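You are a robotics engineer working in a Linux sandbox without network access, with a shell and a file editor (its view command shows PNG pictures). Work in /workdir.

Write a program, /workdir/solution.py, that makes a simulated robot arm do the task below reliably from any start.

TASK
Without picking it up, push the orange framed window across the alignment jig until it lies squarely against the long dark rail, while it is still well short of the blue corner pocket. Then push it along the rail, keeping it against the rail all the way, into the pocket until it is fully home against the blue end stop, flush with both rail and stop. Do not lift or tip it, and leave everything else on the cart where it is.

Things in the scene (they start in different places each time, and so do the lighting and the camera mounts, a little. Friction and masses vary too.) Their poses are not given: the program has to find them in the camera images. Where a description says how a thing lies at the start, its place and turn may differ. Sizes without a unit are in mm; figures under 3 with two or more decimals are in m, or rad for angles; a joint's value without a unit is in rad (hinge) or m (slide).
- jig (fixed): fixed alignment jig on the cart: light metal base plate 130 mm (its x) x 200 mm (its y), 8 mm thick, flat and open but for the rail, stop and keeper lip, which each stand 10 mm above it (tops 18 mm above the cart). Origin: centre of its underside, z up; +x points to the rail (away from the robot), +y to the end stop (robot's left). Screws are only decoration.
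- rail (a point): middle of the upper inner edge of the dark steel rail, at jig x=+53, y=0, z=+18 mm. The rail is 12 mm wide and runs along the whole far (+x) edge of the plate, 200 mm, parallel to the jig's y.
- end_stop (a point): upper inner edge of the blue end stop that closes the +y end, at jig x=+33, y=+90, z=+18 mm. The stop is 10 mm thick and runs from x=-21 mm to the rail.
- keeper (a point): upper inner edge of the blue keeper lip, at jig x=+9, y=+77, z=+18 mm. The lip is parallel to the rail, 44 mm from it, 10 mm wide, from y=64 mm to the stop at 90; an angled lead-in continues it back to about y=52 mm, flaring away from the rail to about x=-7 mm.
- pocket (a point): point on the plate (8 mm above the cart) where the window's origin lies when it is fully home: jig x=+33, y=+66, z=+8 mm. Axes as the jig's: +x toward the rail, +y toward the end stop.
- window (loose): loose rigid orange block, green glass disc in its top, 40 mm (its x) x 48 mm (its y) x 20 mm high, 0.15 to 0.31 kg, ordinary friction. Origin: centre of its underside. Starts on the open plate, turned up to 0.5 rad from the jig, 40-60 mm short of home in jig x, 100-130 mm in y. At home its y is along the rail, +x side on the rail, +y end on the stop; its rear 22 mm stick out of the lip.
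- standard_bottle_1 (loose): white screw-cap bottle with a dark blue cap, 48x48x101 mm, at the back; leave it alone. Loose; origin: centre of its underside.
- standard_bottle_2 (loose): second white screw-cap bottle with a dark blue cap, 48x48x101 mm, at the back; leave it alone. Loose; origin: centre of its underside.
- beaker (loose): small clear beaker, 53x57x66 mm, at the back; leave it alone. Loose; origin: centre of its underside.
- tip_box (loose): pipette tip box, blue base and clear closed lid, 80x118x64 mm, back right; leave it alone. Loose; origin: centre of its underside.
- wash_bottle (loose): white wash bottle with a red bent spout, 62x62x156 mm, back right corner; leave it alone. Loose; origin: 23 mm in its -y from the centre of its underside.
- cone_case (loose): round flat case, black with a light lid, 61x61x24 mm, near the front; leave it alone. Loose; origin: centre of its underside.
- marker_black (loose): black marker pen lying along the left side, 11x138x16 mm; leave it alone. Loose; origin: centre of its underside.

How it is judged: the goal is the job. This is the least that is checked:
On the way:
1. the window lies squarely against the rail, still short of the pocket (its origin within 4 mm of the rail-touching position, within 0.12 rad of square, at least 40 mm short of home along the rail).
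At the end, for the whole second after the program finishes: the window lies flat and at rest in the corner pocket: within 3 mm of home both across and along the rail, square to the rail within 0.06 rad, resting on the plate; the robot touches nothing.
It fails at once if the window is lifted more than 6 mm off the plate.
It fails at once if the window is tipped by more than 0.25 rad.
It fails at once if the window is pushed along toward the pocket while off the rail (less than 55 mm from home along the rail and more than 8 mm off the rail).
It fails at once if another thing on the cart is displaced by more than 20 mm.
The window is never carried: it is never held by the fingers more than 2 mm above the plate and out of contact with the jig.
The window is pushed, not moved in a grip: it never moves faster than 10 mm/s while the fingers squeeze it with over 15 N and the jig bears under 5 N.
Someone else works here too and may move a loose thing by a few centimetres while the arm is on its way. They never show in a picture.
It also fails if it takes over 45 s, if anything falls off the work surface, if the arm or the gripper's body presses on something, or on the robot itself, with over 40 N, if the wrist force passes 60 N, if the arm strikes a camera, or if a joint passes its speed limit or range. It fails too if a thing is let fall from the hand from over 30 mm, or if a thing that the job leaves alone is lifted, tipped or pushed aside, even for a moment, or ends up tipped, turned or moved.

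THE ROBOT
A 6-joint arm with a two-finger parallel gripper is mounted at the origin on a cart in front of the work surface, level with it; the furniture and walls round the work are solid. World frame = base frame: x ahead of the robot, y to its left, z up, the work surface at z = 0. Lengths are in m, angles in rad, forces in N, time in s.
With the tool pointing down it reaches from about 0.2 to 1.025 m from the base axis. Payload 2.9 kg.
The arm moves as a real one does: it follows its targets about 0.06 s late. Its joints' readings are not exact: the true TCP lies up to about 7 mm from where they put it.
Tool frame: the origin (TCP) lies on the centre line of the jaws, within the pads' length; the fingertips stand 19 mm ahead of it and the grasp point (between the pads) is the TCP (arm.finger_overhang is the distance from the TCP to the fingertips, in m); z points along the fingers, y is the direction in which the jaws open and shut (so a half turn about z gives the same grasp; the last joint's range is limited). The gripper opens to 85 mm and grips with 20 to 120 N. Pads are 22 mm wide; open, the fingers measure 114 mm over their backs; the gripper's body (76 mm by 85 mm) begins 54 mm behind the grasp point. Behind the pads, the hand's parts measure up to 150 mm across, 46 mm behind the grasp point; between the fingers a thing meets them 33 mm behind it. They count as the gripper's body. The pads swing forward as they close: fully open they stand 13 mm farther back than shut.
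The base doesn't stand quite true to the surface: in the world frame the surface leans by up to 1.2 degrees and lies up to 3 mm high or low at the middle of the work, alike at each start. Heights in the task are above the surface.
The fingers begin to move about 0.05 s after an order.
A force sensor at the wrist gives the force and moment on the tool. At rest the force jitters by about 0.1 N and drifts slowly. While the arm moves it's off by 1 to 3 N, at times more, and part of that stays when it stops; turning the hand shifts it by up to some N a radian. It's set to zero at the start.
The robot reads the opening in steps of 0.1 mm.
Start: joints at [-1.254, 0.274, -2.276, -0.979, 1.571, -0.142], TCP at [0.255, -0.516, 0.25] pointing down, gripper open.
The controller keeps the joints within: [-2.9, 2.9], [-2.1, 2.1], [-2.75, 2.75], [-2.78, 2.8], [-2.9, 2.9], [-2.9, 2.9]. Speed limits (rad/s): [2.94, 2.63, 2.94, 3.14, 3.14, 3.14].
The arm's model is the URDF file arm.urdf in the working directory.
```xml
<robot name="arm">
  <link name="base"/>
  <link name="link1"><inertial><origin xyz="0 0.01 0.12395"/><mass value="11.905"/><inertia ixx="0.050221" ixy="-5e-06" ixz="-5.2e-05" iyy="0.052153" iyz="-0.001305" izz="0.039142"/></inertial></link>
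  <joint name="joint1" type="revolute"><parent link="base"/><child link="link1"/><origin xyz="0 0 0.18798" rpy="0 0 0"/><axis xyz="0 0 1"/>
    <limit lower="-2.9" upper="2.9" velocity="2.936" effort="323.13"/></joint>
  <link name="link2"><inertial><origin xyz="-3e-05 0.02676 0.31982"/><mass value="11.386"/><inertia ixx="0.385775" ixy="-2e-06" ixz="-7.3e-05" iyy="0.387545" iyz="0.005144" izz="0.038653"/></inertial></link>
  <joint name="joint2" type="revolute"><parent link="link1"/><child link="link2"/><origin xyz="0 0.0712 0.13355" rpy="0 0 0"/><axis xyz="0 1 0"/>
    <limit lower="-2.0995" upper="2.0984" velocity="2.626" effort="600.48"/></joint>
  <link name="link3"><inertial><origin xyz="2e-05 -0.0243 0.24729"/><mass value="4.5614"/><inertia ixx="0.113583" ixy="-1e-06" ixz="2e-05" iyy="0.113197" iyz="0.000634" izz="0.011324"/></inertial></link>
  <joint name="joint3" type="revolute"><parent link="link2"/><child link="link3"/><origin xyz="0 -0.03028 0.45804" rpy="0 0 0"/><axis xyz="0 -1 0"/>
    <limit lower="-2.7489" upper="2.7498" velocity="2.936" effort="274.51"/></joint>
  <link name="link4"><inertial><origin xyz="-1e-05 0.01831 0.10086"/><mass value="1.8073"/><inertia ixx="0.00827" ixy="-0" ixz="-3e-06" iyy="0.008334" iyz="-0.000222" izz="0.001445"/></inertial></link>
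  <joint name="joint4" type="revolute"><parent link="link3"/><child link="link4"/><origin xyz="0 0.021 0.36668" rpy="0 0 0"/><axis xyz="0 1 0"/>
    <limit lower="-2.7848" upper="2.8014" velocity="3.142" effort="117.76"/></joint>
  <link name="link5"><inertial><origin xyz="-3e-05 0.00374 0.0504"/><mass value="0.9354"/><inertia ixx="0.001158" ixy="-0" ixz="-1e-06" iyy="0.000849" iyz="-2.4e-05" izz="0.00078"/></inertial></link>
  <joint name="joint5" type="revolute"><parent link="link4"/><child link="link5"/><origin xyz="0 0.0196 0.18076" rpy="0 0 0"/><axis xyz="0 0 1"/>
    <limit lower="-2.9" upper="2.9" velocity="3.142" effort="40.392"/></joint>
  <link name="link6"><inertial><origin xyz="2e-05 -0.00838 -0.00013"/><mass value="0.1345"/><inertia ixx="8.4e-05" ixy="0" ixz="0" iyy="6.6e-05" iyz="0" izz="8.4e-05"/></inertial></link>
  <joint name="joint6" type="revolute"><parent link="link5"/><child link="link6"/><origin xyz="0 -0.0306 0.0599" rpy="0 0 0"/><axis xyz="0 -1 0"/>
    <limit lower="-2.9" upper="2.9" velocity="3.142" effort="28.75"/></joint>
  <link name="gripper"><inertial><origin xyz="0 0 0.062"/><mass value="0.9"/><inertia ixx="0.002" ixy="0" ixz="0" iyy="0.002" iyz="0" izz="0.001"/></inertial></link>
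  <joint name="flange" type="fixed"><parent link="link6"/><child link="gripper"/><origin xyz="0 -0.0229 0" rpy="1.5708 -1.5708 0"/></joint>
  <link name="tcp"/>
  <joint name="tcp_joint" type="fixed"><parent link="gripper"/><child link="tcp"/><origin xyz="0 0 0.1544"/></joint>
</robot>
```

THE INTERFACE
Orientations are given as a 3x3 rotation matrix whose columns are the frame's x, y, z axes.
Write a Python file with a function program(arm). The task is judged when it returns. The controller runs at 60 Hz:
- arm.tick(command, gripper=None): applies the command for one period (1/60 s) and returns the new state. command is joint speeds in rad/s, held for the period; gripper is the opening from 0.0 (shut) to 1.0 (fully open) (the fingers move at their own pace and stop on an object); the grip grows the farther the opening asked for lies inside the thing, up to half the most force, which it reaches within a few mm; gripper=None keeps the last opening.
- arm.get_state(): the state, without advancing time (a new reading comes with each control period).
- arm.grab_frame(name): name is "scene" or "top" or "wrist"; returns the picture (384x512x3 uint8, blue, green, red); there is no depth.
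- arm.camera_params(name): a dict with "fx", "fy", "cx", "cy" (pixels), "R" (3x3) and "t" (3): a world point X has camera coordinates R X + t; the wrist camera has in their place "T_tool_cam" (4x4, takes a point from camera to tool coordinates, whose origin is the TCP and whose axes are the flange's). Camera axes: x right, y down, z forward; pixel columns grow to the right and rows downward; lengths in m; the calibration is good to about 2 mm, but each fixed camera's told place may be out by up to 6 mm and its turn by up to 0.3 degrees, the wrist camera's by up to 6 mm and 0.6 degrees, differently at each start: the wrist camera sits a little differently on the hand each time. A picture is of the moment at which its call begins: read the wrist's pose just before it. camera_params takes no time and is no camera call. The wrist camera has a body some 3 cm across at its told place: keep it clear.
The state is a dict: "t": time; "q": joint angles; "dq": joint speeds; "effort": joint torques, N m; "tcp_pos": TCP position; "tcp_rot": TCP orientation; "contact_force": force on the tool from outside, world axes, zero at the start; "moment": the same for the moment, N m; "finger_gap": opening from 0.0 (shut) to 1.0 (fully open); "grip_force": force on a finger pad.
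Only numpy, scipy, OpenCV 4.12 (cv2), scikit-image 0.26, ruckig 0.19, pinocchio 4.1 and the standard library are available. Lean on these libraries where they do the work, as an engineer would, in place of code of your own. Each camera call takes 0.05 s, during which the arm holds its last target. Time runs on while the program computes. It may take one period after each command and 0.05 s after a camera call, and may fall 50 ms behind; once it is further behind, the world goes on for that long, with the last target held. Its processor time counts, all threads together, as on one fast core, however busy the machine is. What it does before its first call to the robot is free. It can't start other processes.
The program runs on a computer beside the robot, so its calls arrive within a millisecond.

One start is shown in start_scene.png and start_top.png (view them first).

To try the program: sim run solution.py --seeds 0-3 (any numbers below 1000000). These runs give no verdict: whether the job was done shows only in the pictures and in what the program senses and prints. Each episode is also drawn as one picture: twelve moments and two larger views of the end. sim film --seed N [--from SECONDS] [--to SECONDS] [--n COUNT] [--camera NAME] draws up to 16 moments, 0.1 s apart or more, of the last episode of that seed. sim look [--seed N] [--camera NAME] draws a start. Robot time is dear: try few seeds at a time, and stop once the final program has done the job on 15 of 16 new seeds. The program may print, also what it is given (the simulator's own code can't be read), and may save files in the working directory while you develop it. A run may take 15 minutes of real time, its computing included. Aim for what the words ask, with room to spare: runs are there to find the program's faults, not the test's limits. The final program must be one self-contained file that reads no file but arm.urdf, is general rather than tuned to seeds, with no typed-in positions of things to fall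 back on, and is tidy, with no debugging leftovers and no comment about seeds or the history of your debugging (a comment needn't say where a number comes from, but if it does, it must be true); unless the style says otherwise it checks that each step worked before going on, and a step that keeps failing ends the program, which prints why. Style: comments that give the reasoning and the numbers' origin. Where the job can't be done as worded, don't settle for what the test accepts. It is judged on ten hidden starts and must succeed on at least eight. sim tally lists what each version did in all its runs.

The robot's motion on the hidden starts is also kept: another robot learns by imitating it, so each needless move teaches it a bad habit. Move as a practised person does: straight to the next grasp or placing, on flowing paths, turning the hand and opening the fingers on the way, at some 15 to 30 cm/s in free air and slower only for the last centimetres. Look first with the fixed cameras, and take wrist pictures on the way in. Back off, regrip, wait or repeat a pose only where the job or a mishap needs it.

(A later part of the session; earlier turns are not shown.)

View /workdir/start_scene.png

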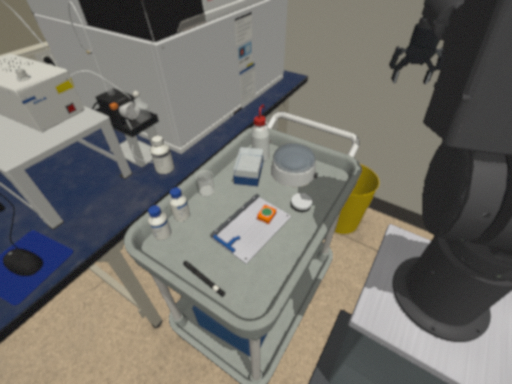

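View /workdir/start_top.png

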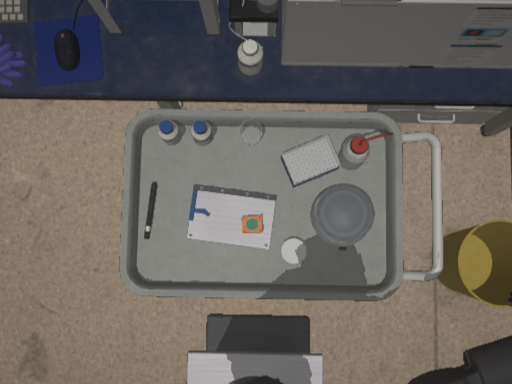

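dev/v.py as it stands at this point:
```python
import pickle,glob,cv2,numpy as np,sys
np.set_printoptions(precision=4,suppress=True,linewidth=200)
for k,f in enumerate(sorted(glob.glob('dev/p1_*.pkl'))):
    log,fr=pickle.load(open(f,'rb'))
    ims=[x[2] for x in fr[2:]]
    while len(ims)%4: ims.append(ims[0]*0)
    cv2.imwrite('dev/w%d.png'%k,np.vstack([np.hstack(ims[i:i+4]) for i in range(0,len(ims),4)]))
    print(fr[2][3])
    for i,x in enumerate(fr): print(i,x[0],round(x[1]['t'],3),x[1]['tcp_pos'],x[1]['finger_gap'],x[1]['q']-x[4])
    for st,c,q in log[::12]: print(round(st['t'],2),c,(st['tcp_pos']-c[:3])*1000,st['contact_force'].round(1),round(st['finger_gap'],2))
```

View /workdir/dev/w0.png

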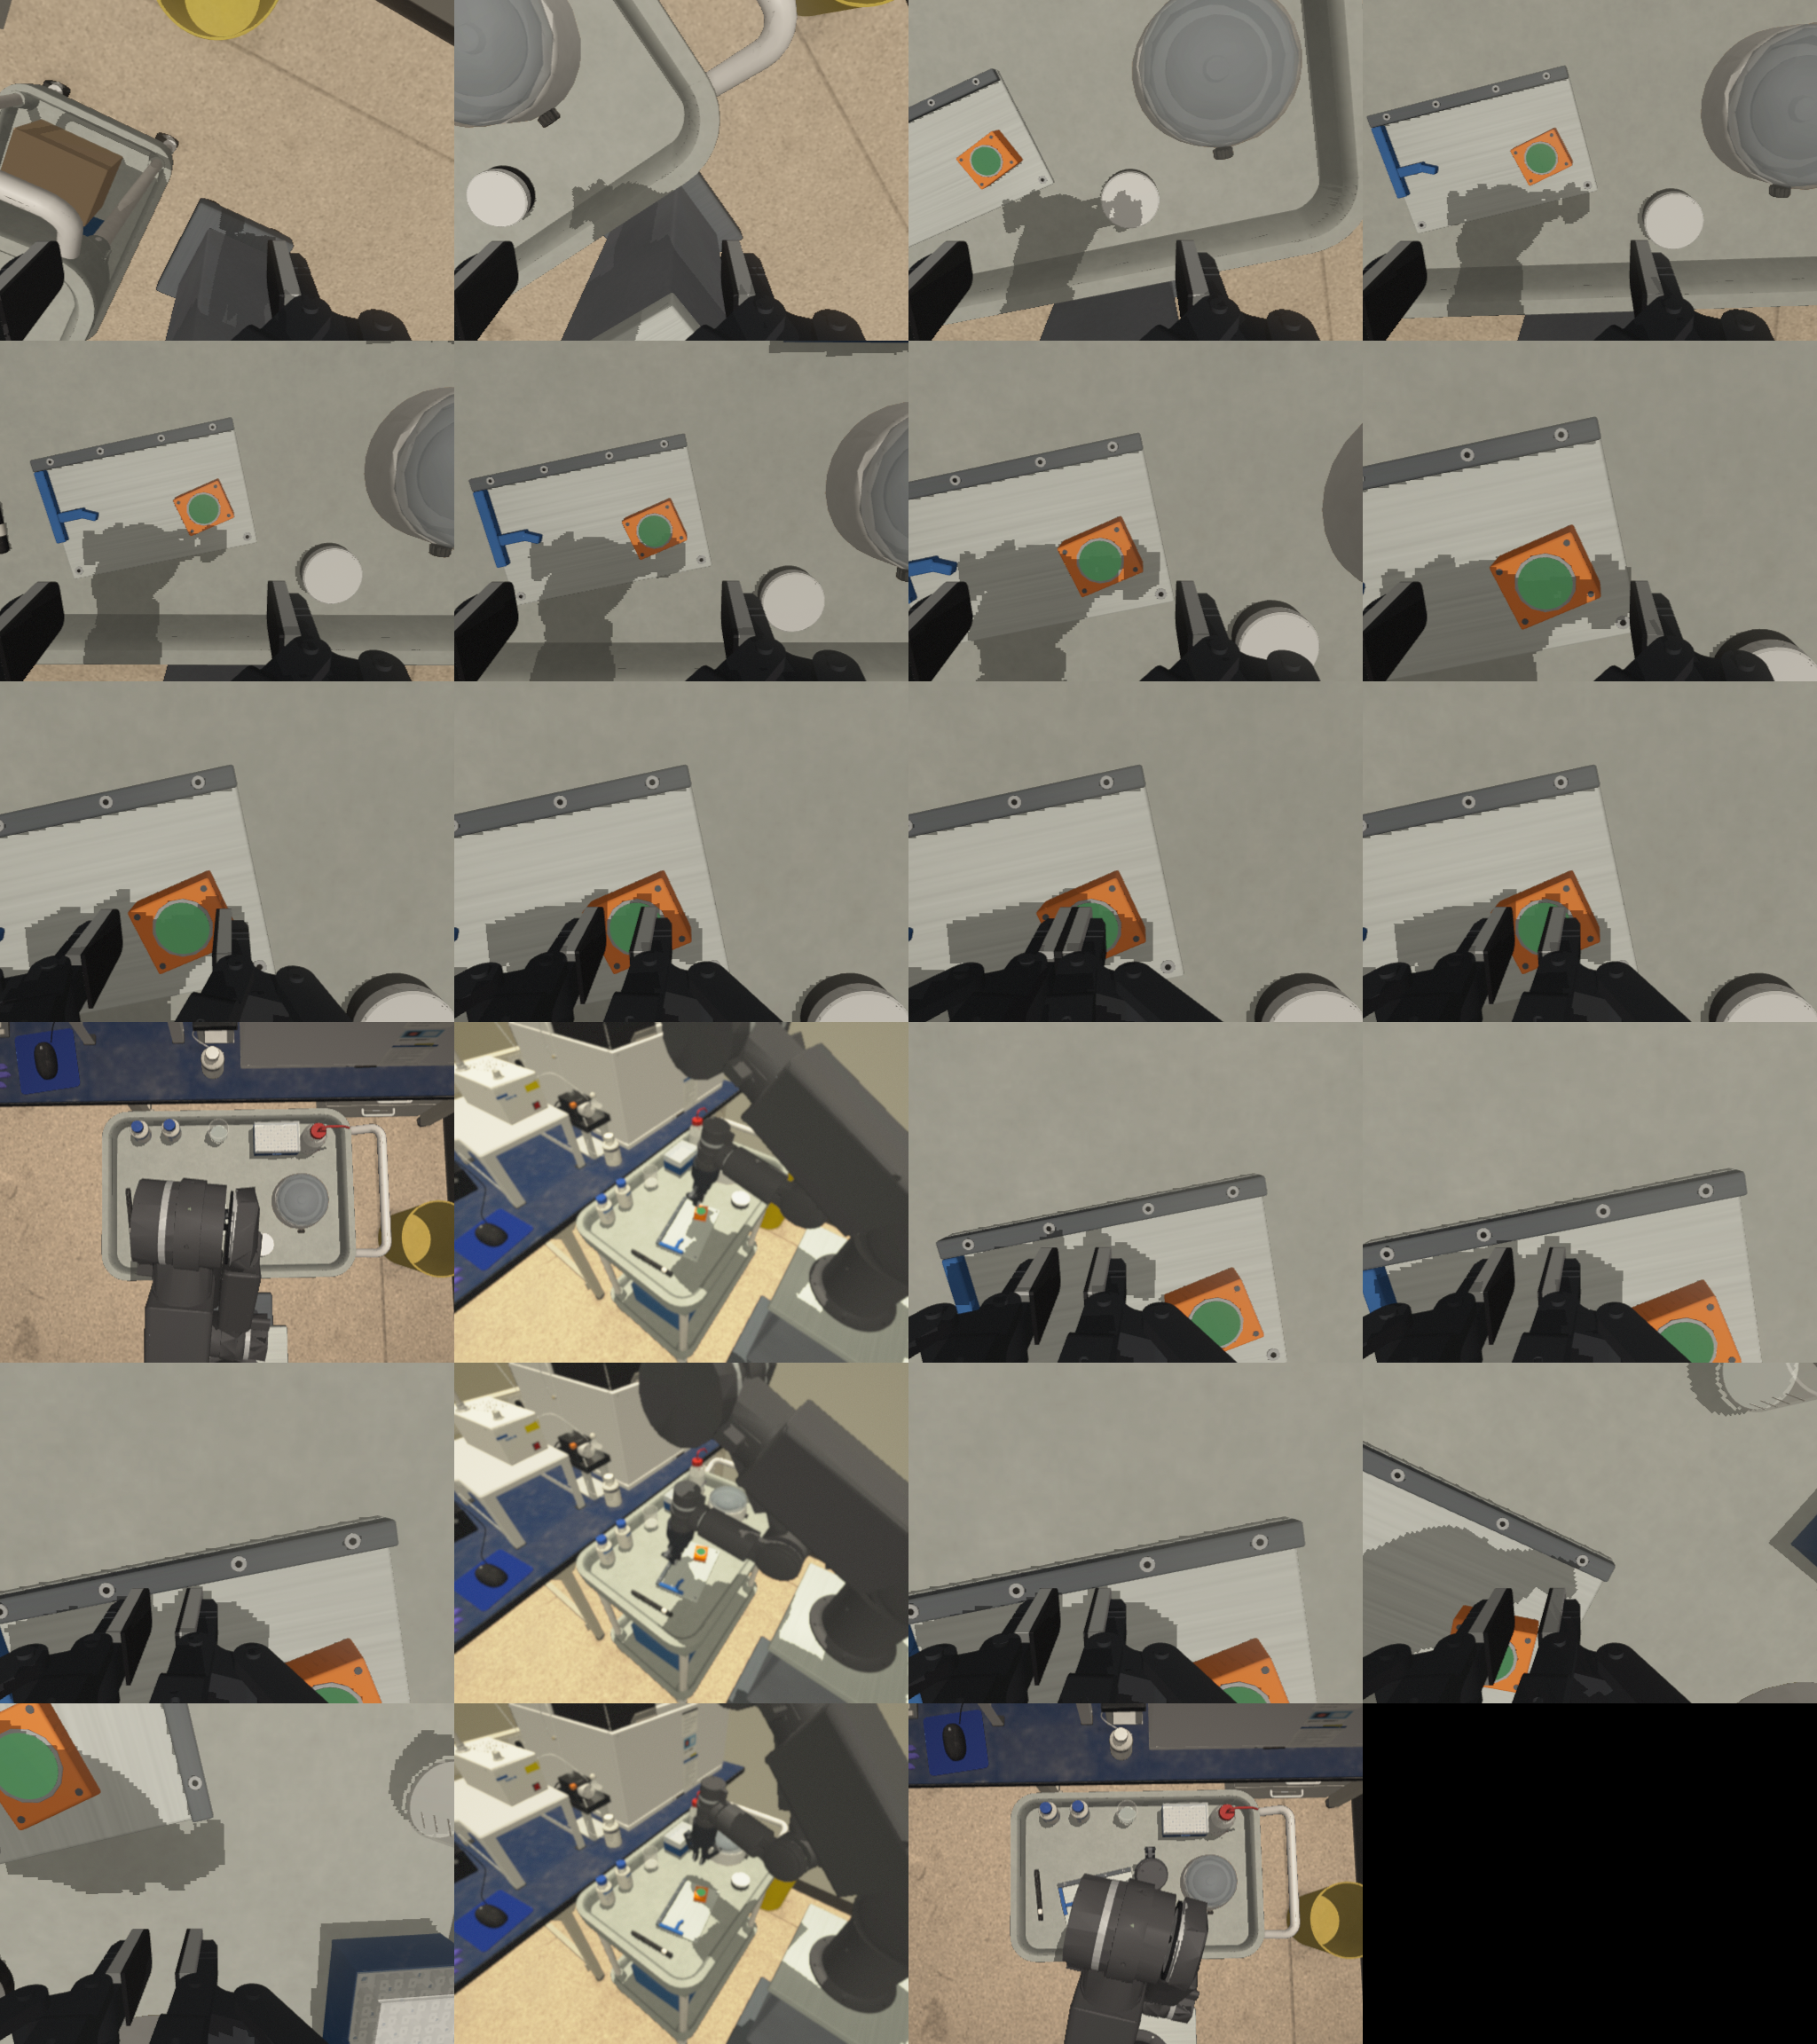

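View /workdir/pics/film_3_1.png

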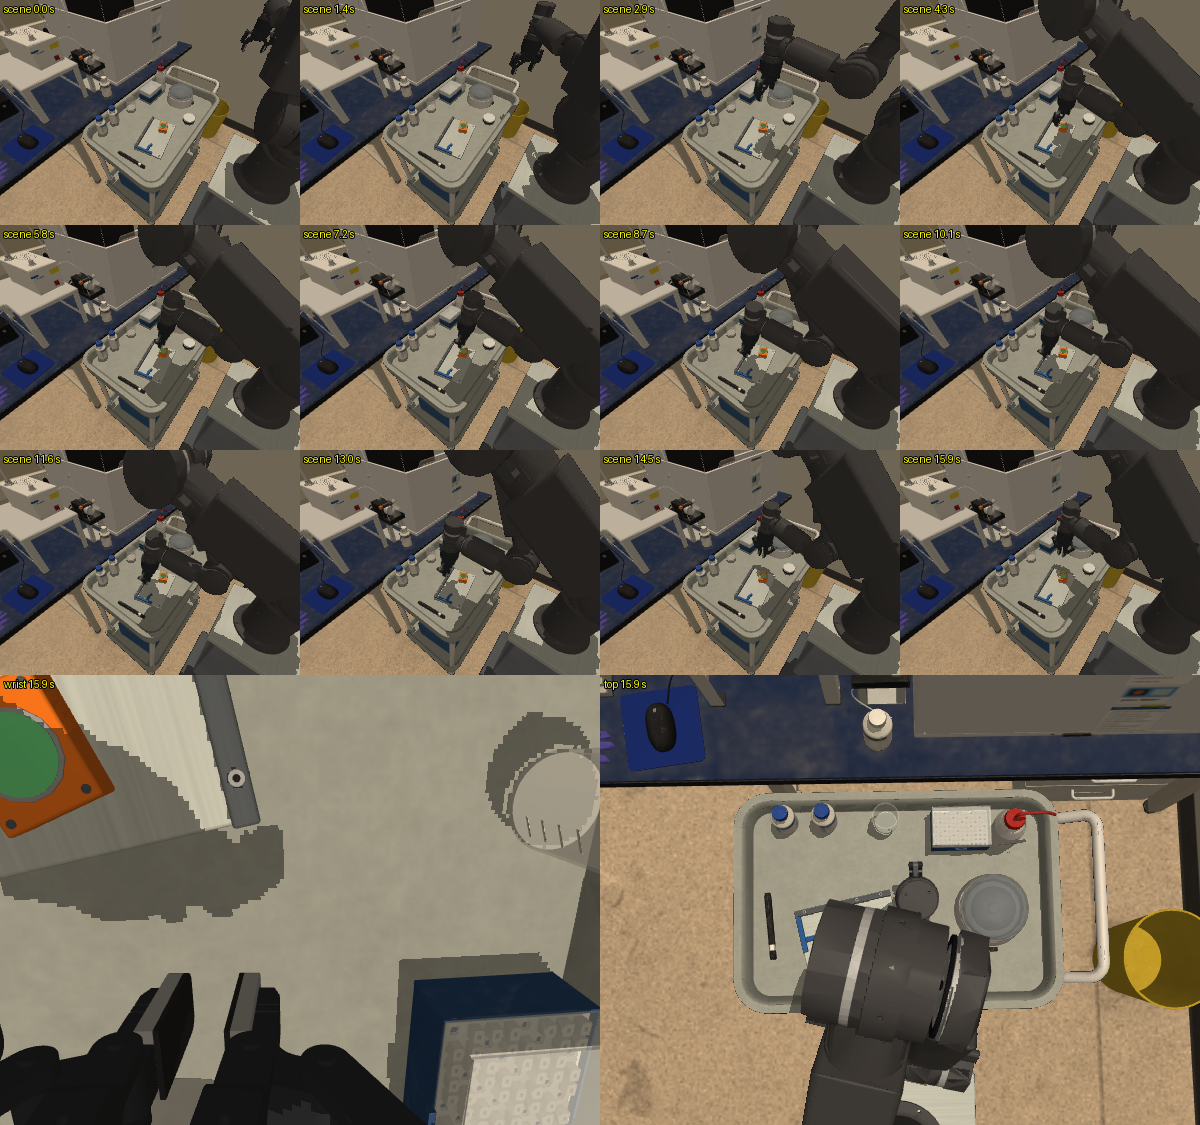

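```bash
cd /workdir; cat > dev/plot.py <<'E'
import cv2,numpy as np
def plot(path,panels,W=1600,H=260):
    out=[]
    for name,t,Y in panels:
        Y=np.array(Y).reshape(len(t),-1); t=np.array(t); im=np.full((H,W,3),255,np.uint8)
        lo,hi=Y.min(),Y.max()+1e-9
        for x in np.arange(np.ceil(t[0]*2)/2,t[-1],.5):
            u=int(60+(x-t[0])/(t[-1]-t[0])*(W-70)); cv2.line(im,(u,0),(u,H),(225,225,225)); cv2.putText(im,'%.1f'%x,(u,H-2),0,.35,(0,0,0))
        for y in list(np.linspace(lo,hi,5))+[0]:
            v=int(H-15-(y-lo)/(hi-lo)*(H-30)); cv2.line(im,(60,v),(W,v),(225,225,225)); cv2.putText(im,'%.4g'%y,(0,v),0,.4,(0,0,0))
        for k in range(Y.shape[1]):
            P=np.c_[60+(t-t[0])/(t[-1]-t[0])*(W-70),H-15-(Y[:,k]-lo)/(hi-lo)*(H-30)]
            cv2.polylines(im,[(P*16).astype(np.int32)],False,[(0,0,220),(0,160,0),(220,0,0),(0,160,200),(200,0,200),(0,0,0)][k%6],1,cv2.LINE_AA,4)
        cv2.putText(im,name,(70,14),0,.5,(0,0,0)); out.append(im)
    cv2.imwrite(path,np.vstack(out))
E
cat > dev/v2.py <<'E'
import pickle,glob,numpy as np
from plot import plot
np.set_printoptions(precision=4,suppress=True,linewidth=200)
log,fr=pickle.load(open(sorted(glob.glob('dev/p1_*.pkl'))[1],'rb'))
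t=np.array([l[0]['t'] for l in log]); q=np.array([l[0]['q'] for l in log]); qc=np.array([l[2] for l in log]);dq=np.array([l[0]['dq'] for l in log])
P=[('dq j%d'%(j+1),t,np.c_[np.gradient(qc[:,j],t),dq[:,j]]) for j in (0,1,2,3)]
P+=[('err',t,np.clip(q-qc,-.02,.02)),('F',t,[l[0]['contact_force'] for l in log])]
plot('dev/pl.png',P,1900)
for l in log:
    if 11.7<l[0]['t']<12.8: print(round(l[0]['t'],3),l[1][2].round(5),l[0]['tcp_pos'][2].round(5),l[0]['contact_force'].round(1),(l[0]['q']-l[2])*1000,l[0]['effort'][1:4].round(1))
print(q[-200])
E
python3 dev/v2.py; time (for s in $(seq 7 46); do sim look --seed $s --camera top >/dev/null; done)
```

View /workdir/dev/pl.png

```text
11.717 0.02327 0.02396 [-7.3 -2.8 -0. ] [ 0.0154 -1.7415  0.0894  0.7265  0.0076  0.2125] [ -6.9  14.5 -12.8]
11.733 0.02313 0.02382 [-7.  -2.9 -0. ] [ 0.0103 -1.7278  0.0905  0.7212  0.0049  0.2216] [ -6.9  14.5 -12.8]
11.75 0.023 0.02369 [-7.2 -3.   0.1] [ 0.0261 -1.7273  0.0889  0.7182  0.0093  0.2247] [ -6.9  14.5 -12.8]
11.767 0.02287 0.02359 [-8.6 -3.4  5.3] [ 0.0075 -1.7563  0.1005  0.635  -0.0117  0.2229] [ -6.8  14.5 -12.5]
11.783 0.02273 0.02353 [-12.2  -4.3  12.3] [ 0.0178 -1.7852  0.064   0.3694 -0.0354  0.2349] [ -5.8  14.7 -11.6]
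11.8 0.02273 0.0235 [-17.1  -4.9  17.7] [ 0.0292 -1.3563  0.0873 -0.3504 -0.039   0.2441] [ -5.6  15.4 -10.8]
11.817 0.02273 0.02347 [-20.7  -5.6  22.5] [ 0.0362 -0.9779  0.0701 -1.0137 -0.0668  0.223 ] [ -8.5  16.  -10. ]
11.833 0.02273 0.02345 [-23.3  -5.9  26.6] [ 0.0301 -0.6647  0.026  -1.5976 -0.0632  0.2265] [-10.4  15.9  -9.5]
11.85 0.02273 0.02345 [-25.3  -6.3  29.6] [ 0.0258 -0.4308  0.0313 -2.0613 -0.0858  0.2307] [-10.7  15.8  -9.1]
11.867 0.02273 0.02343 [-26.8  -6.5  31. ] [ 0.0132 -0.2731 -0.011  -2.3397 -0.0688  0.2361] [-9.8 15.8 -9.1]
11.883 0.02273 0.02343 [-27.4  -6.5  31.3] [ 0.0285 -0.2042 -0.0102 -2.4689 -0.079   0.2436] [-8.3 15.7 -9.2]
11.9 0.02273 0.02343 [-27.4  -6.5  30.9] [ 0.0415 -0.186  -0.0025 -2.5096 -0.063   0.2447] [-7.2 15.7 -9.4]
11.917 0.02273 0.02343 [-27.4  -6.6  31. ] [ 0.0323 -0.1877 -0.0164 -2.4966 -0.0682  0.2284] [-7.5 15.7 -9.4]
11.933 0.02273 0.02344 [-27.5  -6.5  30.9] [ 0.0341 -0.2007  0.0008 -2.5119 -0.086   0.2282] [-7.7 15.7 -9.4]
11.95 0.02273 0.02344 [-27.5  -6.5  30.8] [ 0.0262 -0.1991 -0.0042 -2.5189 -0.0792  0.2326] [-7.8 15.7 -9.4]
11.967 0.02273 0.02343 [-27.5  -6.4  30.9] [ 0.0202 -0.1954 -0.0238 -2.4932 -0.0761  0.2466] [-7.9 15.7 -9.4]
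11.983 0.02273 0.02343 [-27.4  -6.5  30.9] [ 0.0389 -0.1938 -0.0026 -2.5071 -0.077   0.2491] [-7.9 15.7 -9.4]
12.0 0.02273 0.02343 [-27.5  -6.5  30.9] [ 0.0347 -0.1971 -0.0151 -2.5047 -0.0671  0.2311] [-7.9 15.7 -9.4]
12.017 0.02273 0.02344 [-27.4  -6.5  30.8] [ 0.013  -0.2089 -0.0116 -2.5022 -0.0745  0.2425] [-7.9 15.6 -9.4]
12.033 0.02273 0.02343 [-27.5  -6.6  30.9] [ 0.0287 -0.1929 -0.     -2.5065 -0.0722  0.2437] [-8.  15.7 -9.4]
12.05 0.02273 0.02343 [-27.6  -6.5  30.9] [ 0.0249 -0.2001 -0.0088 -2.5061 -0.0808  0.2467] [-8.  15.7 -9.4]
12.067 0.02273 0.02343 [-27.4  -6.6  30.9] [ 0.0191 -0.1899 -0.0099 -2.499  -0.0674  0.2418] [-8.  15.7 -9.4]
12.083 0.02273 0.02343 [-27.5  -6.5  31. ] [ 0.0151 -0.1927 -0.0152 -2.4924 -0.0757  0.2296] [-8.  15.7 -9.4]
12.2 0.02274 0.02343 [-27.4  -6.5  30.9] [ 0.0458 -0.1831 -0.0143 -2.5074 -0.0701  0.2291] [-8.  15.6 -9.4]
12.217 0.02276 0.02343 [-27.6  -6.4  30.9] [ 0.0294 -0.0962  0.0216 -2.5754 -0.0824  0.24  ] [-8.3 15.6 -9.4]
12.233 0.02281 0.02343 [-27.5  -6.4  30.9] [ 0.0372  0.0846  0.0675 -2.6983 -0.0637  0.2485] [-9.4 15.5 -9.3]
12.25 0.02291 0.02343 [-27.4  -6.5  30.9] [ 0.0355  0.4308  0.1427 -2.9527 -0.0554  0.2398] [-12.   15.3  -9.2]
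12.267 0.02306 0.02343 [-27.5  -6.6  30.9] [ 0.0269  0.9326  0.2723 -3.3278 -0.0656  0.2357] [-16.3  14.9  -8.8]
12.283 0.02325 0.02343 [-27.5  -6.5  30.9] [ 0.0231  1.6206  0.4691 -3.8381 -0.0791  0.2386] [-22.6  14.3  -8.3]
12.3 0.02349 0.02343 [-27.5  -6.5  30.8] [ 0.0311  2.4716  0.6877 -4.469  -0.0736  0.2353] [-30.8  13.4  -7.6]
12.317 0.02378 0.02342 [-27.5  -6.5  30.8] [ 0.0334  3.488   0.9468 -5.2025 -0.0731  0.2377] [-40.8  12.4  -6.6]
12.333 0.02411 0.02344 [-27.4  -6.4  31. ] [ 0.0237  4.6081  1.259  -6.0513 -0.0842  0.25  ] [-52.1  11.3  -5.5]
12.35 0.02447 0.02343 [-27.4  -6.5  30.9] [ 0.0318  5.8646  1.5773 -6.9815 -0.081   0.237 ] [-64.6  10.   -4.2]
12.367 0.02484 0.02343 [-27.4  -6.5  30.9] [ 0.0389  7.1847  1.9158 -7.9435 -0.0752  0.224 ] [-77.8   8.6  -2.8]
12.383 0.02523 0.02343 [-27.5  -6.4  30.9] [ 0.0307  8.5599  2.2691 -8.9721 -0.0663  0.2372] [-91.3   7.2  -1.2]
12.4 0.02562 0.02343 [-27.5  -6.5  31. ] [ 0.0274  9.925   2.6237 -9.9797 -0.0736  0.252 ] [-104.7    5.7    0.4]
12.417 0.026 0.02344 [-27.6  -6.5  30.6] [  0.0188  11.233    2.9601 -10.966   -0.0732   0.2487] [-115.8    4.3    2.1]
12.433 0.02636 0.02347 [-26.5  -6.   24.8] [  0.0365  12.3924   3.2917 -11.8235  -0.0625   0.2454] [-121.6    2.9    3.5]
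12.45 0.02668 0.02348 [-24.3  -5.7  20.7] [  0.0269  13.2725   3.5772 -12.2065  -0.0416   0.2435] [-124.5    1.7    2.8]
12.467 0.02697 0.0235 [-20.7  -5.   18.6] [  0.0214  13.8552   3.8854 -12.1067  -0.055    0.2383] [-124.3    0.6    2. ]
12.483 0.02722 0.02352 [-16.7  -4.3  13.9] [  0.0245  14.1593   4.1546 -11.6987  -0.0394   0.2432] [-121.7   -0.4    1.5]
12.5 0.02741 0.02358 [-12.9  -3.3   6.7] [  0.0196  14.1745   4.349  -11.0827  -0.0156   0.2222] [-118.    -1.2    0.7]
12.517 0.02756 0.02367 [-8.1 -2.3  0.4] [  0.0186  13.9691   4.5277 -10.3353   0.0016   0.2085] [-113.8   -1.7   -0.3]
12.533 0.02765 0.02382 [-7.  -2.1 -0.1] [ 0.0058 13.5339  4.6344 -9.6091 -0.0003  0.2181] [-109.1   -2.1   -0.7]
12.55 0.02771 0.02399 [-7.2 -2.3 -0.1] [ 0.0265 12.9966  4.6678 -8.9803  0.012   0.2228] [-104.4   -2.3   -0.8]
12.567 0.02773 0.0242 [-7.  -2.  -0.2] [ 0.0022 12.3713  4.6981 -8.4724  0.0054  0.2117] [-105.8   -3.3   -0.1]
12.583 0.02773 0.0244 [-6.9 -2.3 -0.2] [ 0.0124 11.7315  4.6973 -7.981  -0.0016  0.2139] [-106.2   -4.3    0.1]
12.65 0.02774 0.02507 [-7.  -2.4 -0.1] [ 0.016   9.4482  4.7074 -6.0163  0.0178  0.2252] [-108.9   -8.4   -0. ]
12.667 0.0278 0.02522 [-7.4 -2.7 -0.3] [ 0.0022  9.1234  4.7567 -5.7197 -0.      0.2354] [-110.2   -9.4   -0. ]
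12.683 0.02794 0.02537 [-7.3 -2.7 -0.4] [ 0.0176  9.0982  4.8739 -5.6615  0.0009  0.2201] [-113.1  -10.8    0.1]
12.7 0.02819 0.02555 [-7.2 -2.8 -0.3] [ 0.0126  9.4416  5.1122 -5.9158  0.0146  0.2149] [-118.3  -12.5    0.3]
12.717 0.02859 0.02572 [-7.3 -2.7 -0.4] [ 0.0231 10.2398  5.4508 -6.4528  0.005   0.2195] [-126.1  -14.6    0.6]
12.733 0.02915 0.02593 [-7.3 -2.7 -0.2] [ 0.0136 11.4694  5.9412 -7.2875 -0.0005  0.2212] [-136.1  -17.4    0.9]
12.75 0.02988 0.02617 [-7.6 -2.6 -0.1] [ 0.0024 13.1108  6.5515 -8.3128  0.0048  0.2182] [-147.9  -20.7    1.2]
12.767 0.03079 0.02648 [-7.2 -2.4 -0.3] [ 0.0174 15.0795  7.3258 -9.4874  0.0008  0.2071] [-160.5  -23.9    1.5]
12.783 0.03187 0.02687 [-7.3 -2.2 -0.4] [  0.0145  17.295    8.0765 -10.753    0.0042   0.2131] [-173.1  -26.2    1.7]
[ 0.0848  0.9757 -2.5201 -1.9261  1.5708  0.085 ]

real	1m59.876s
user	0m1.468s
sys	0m0.365s
```

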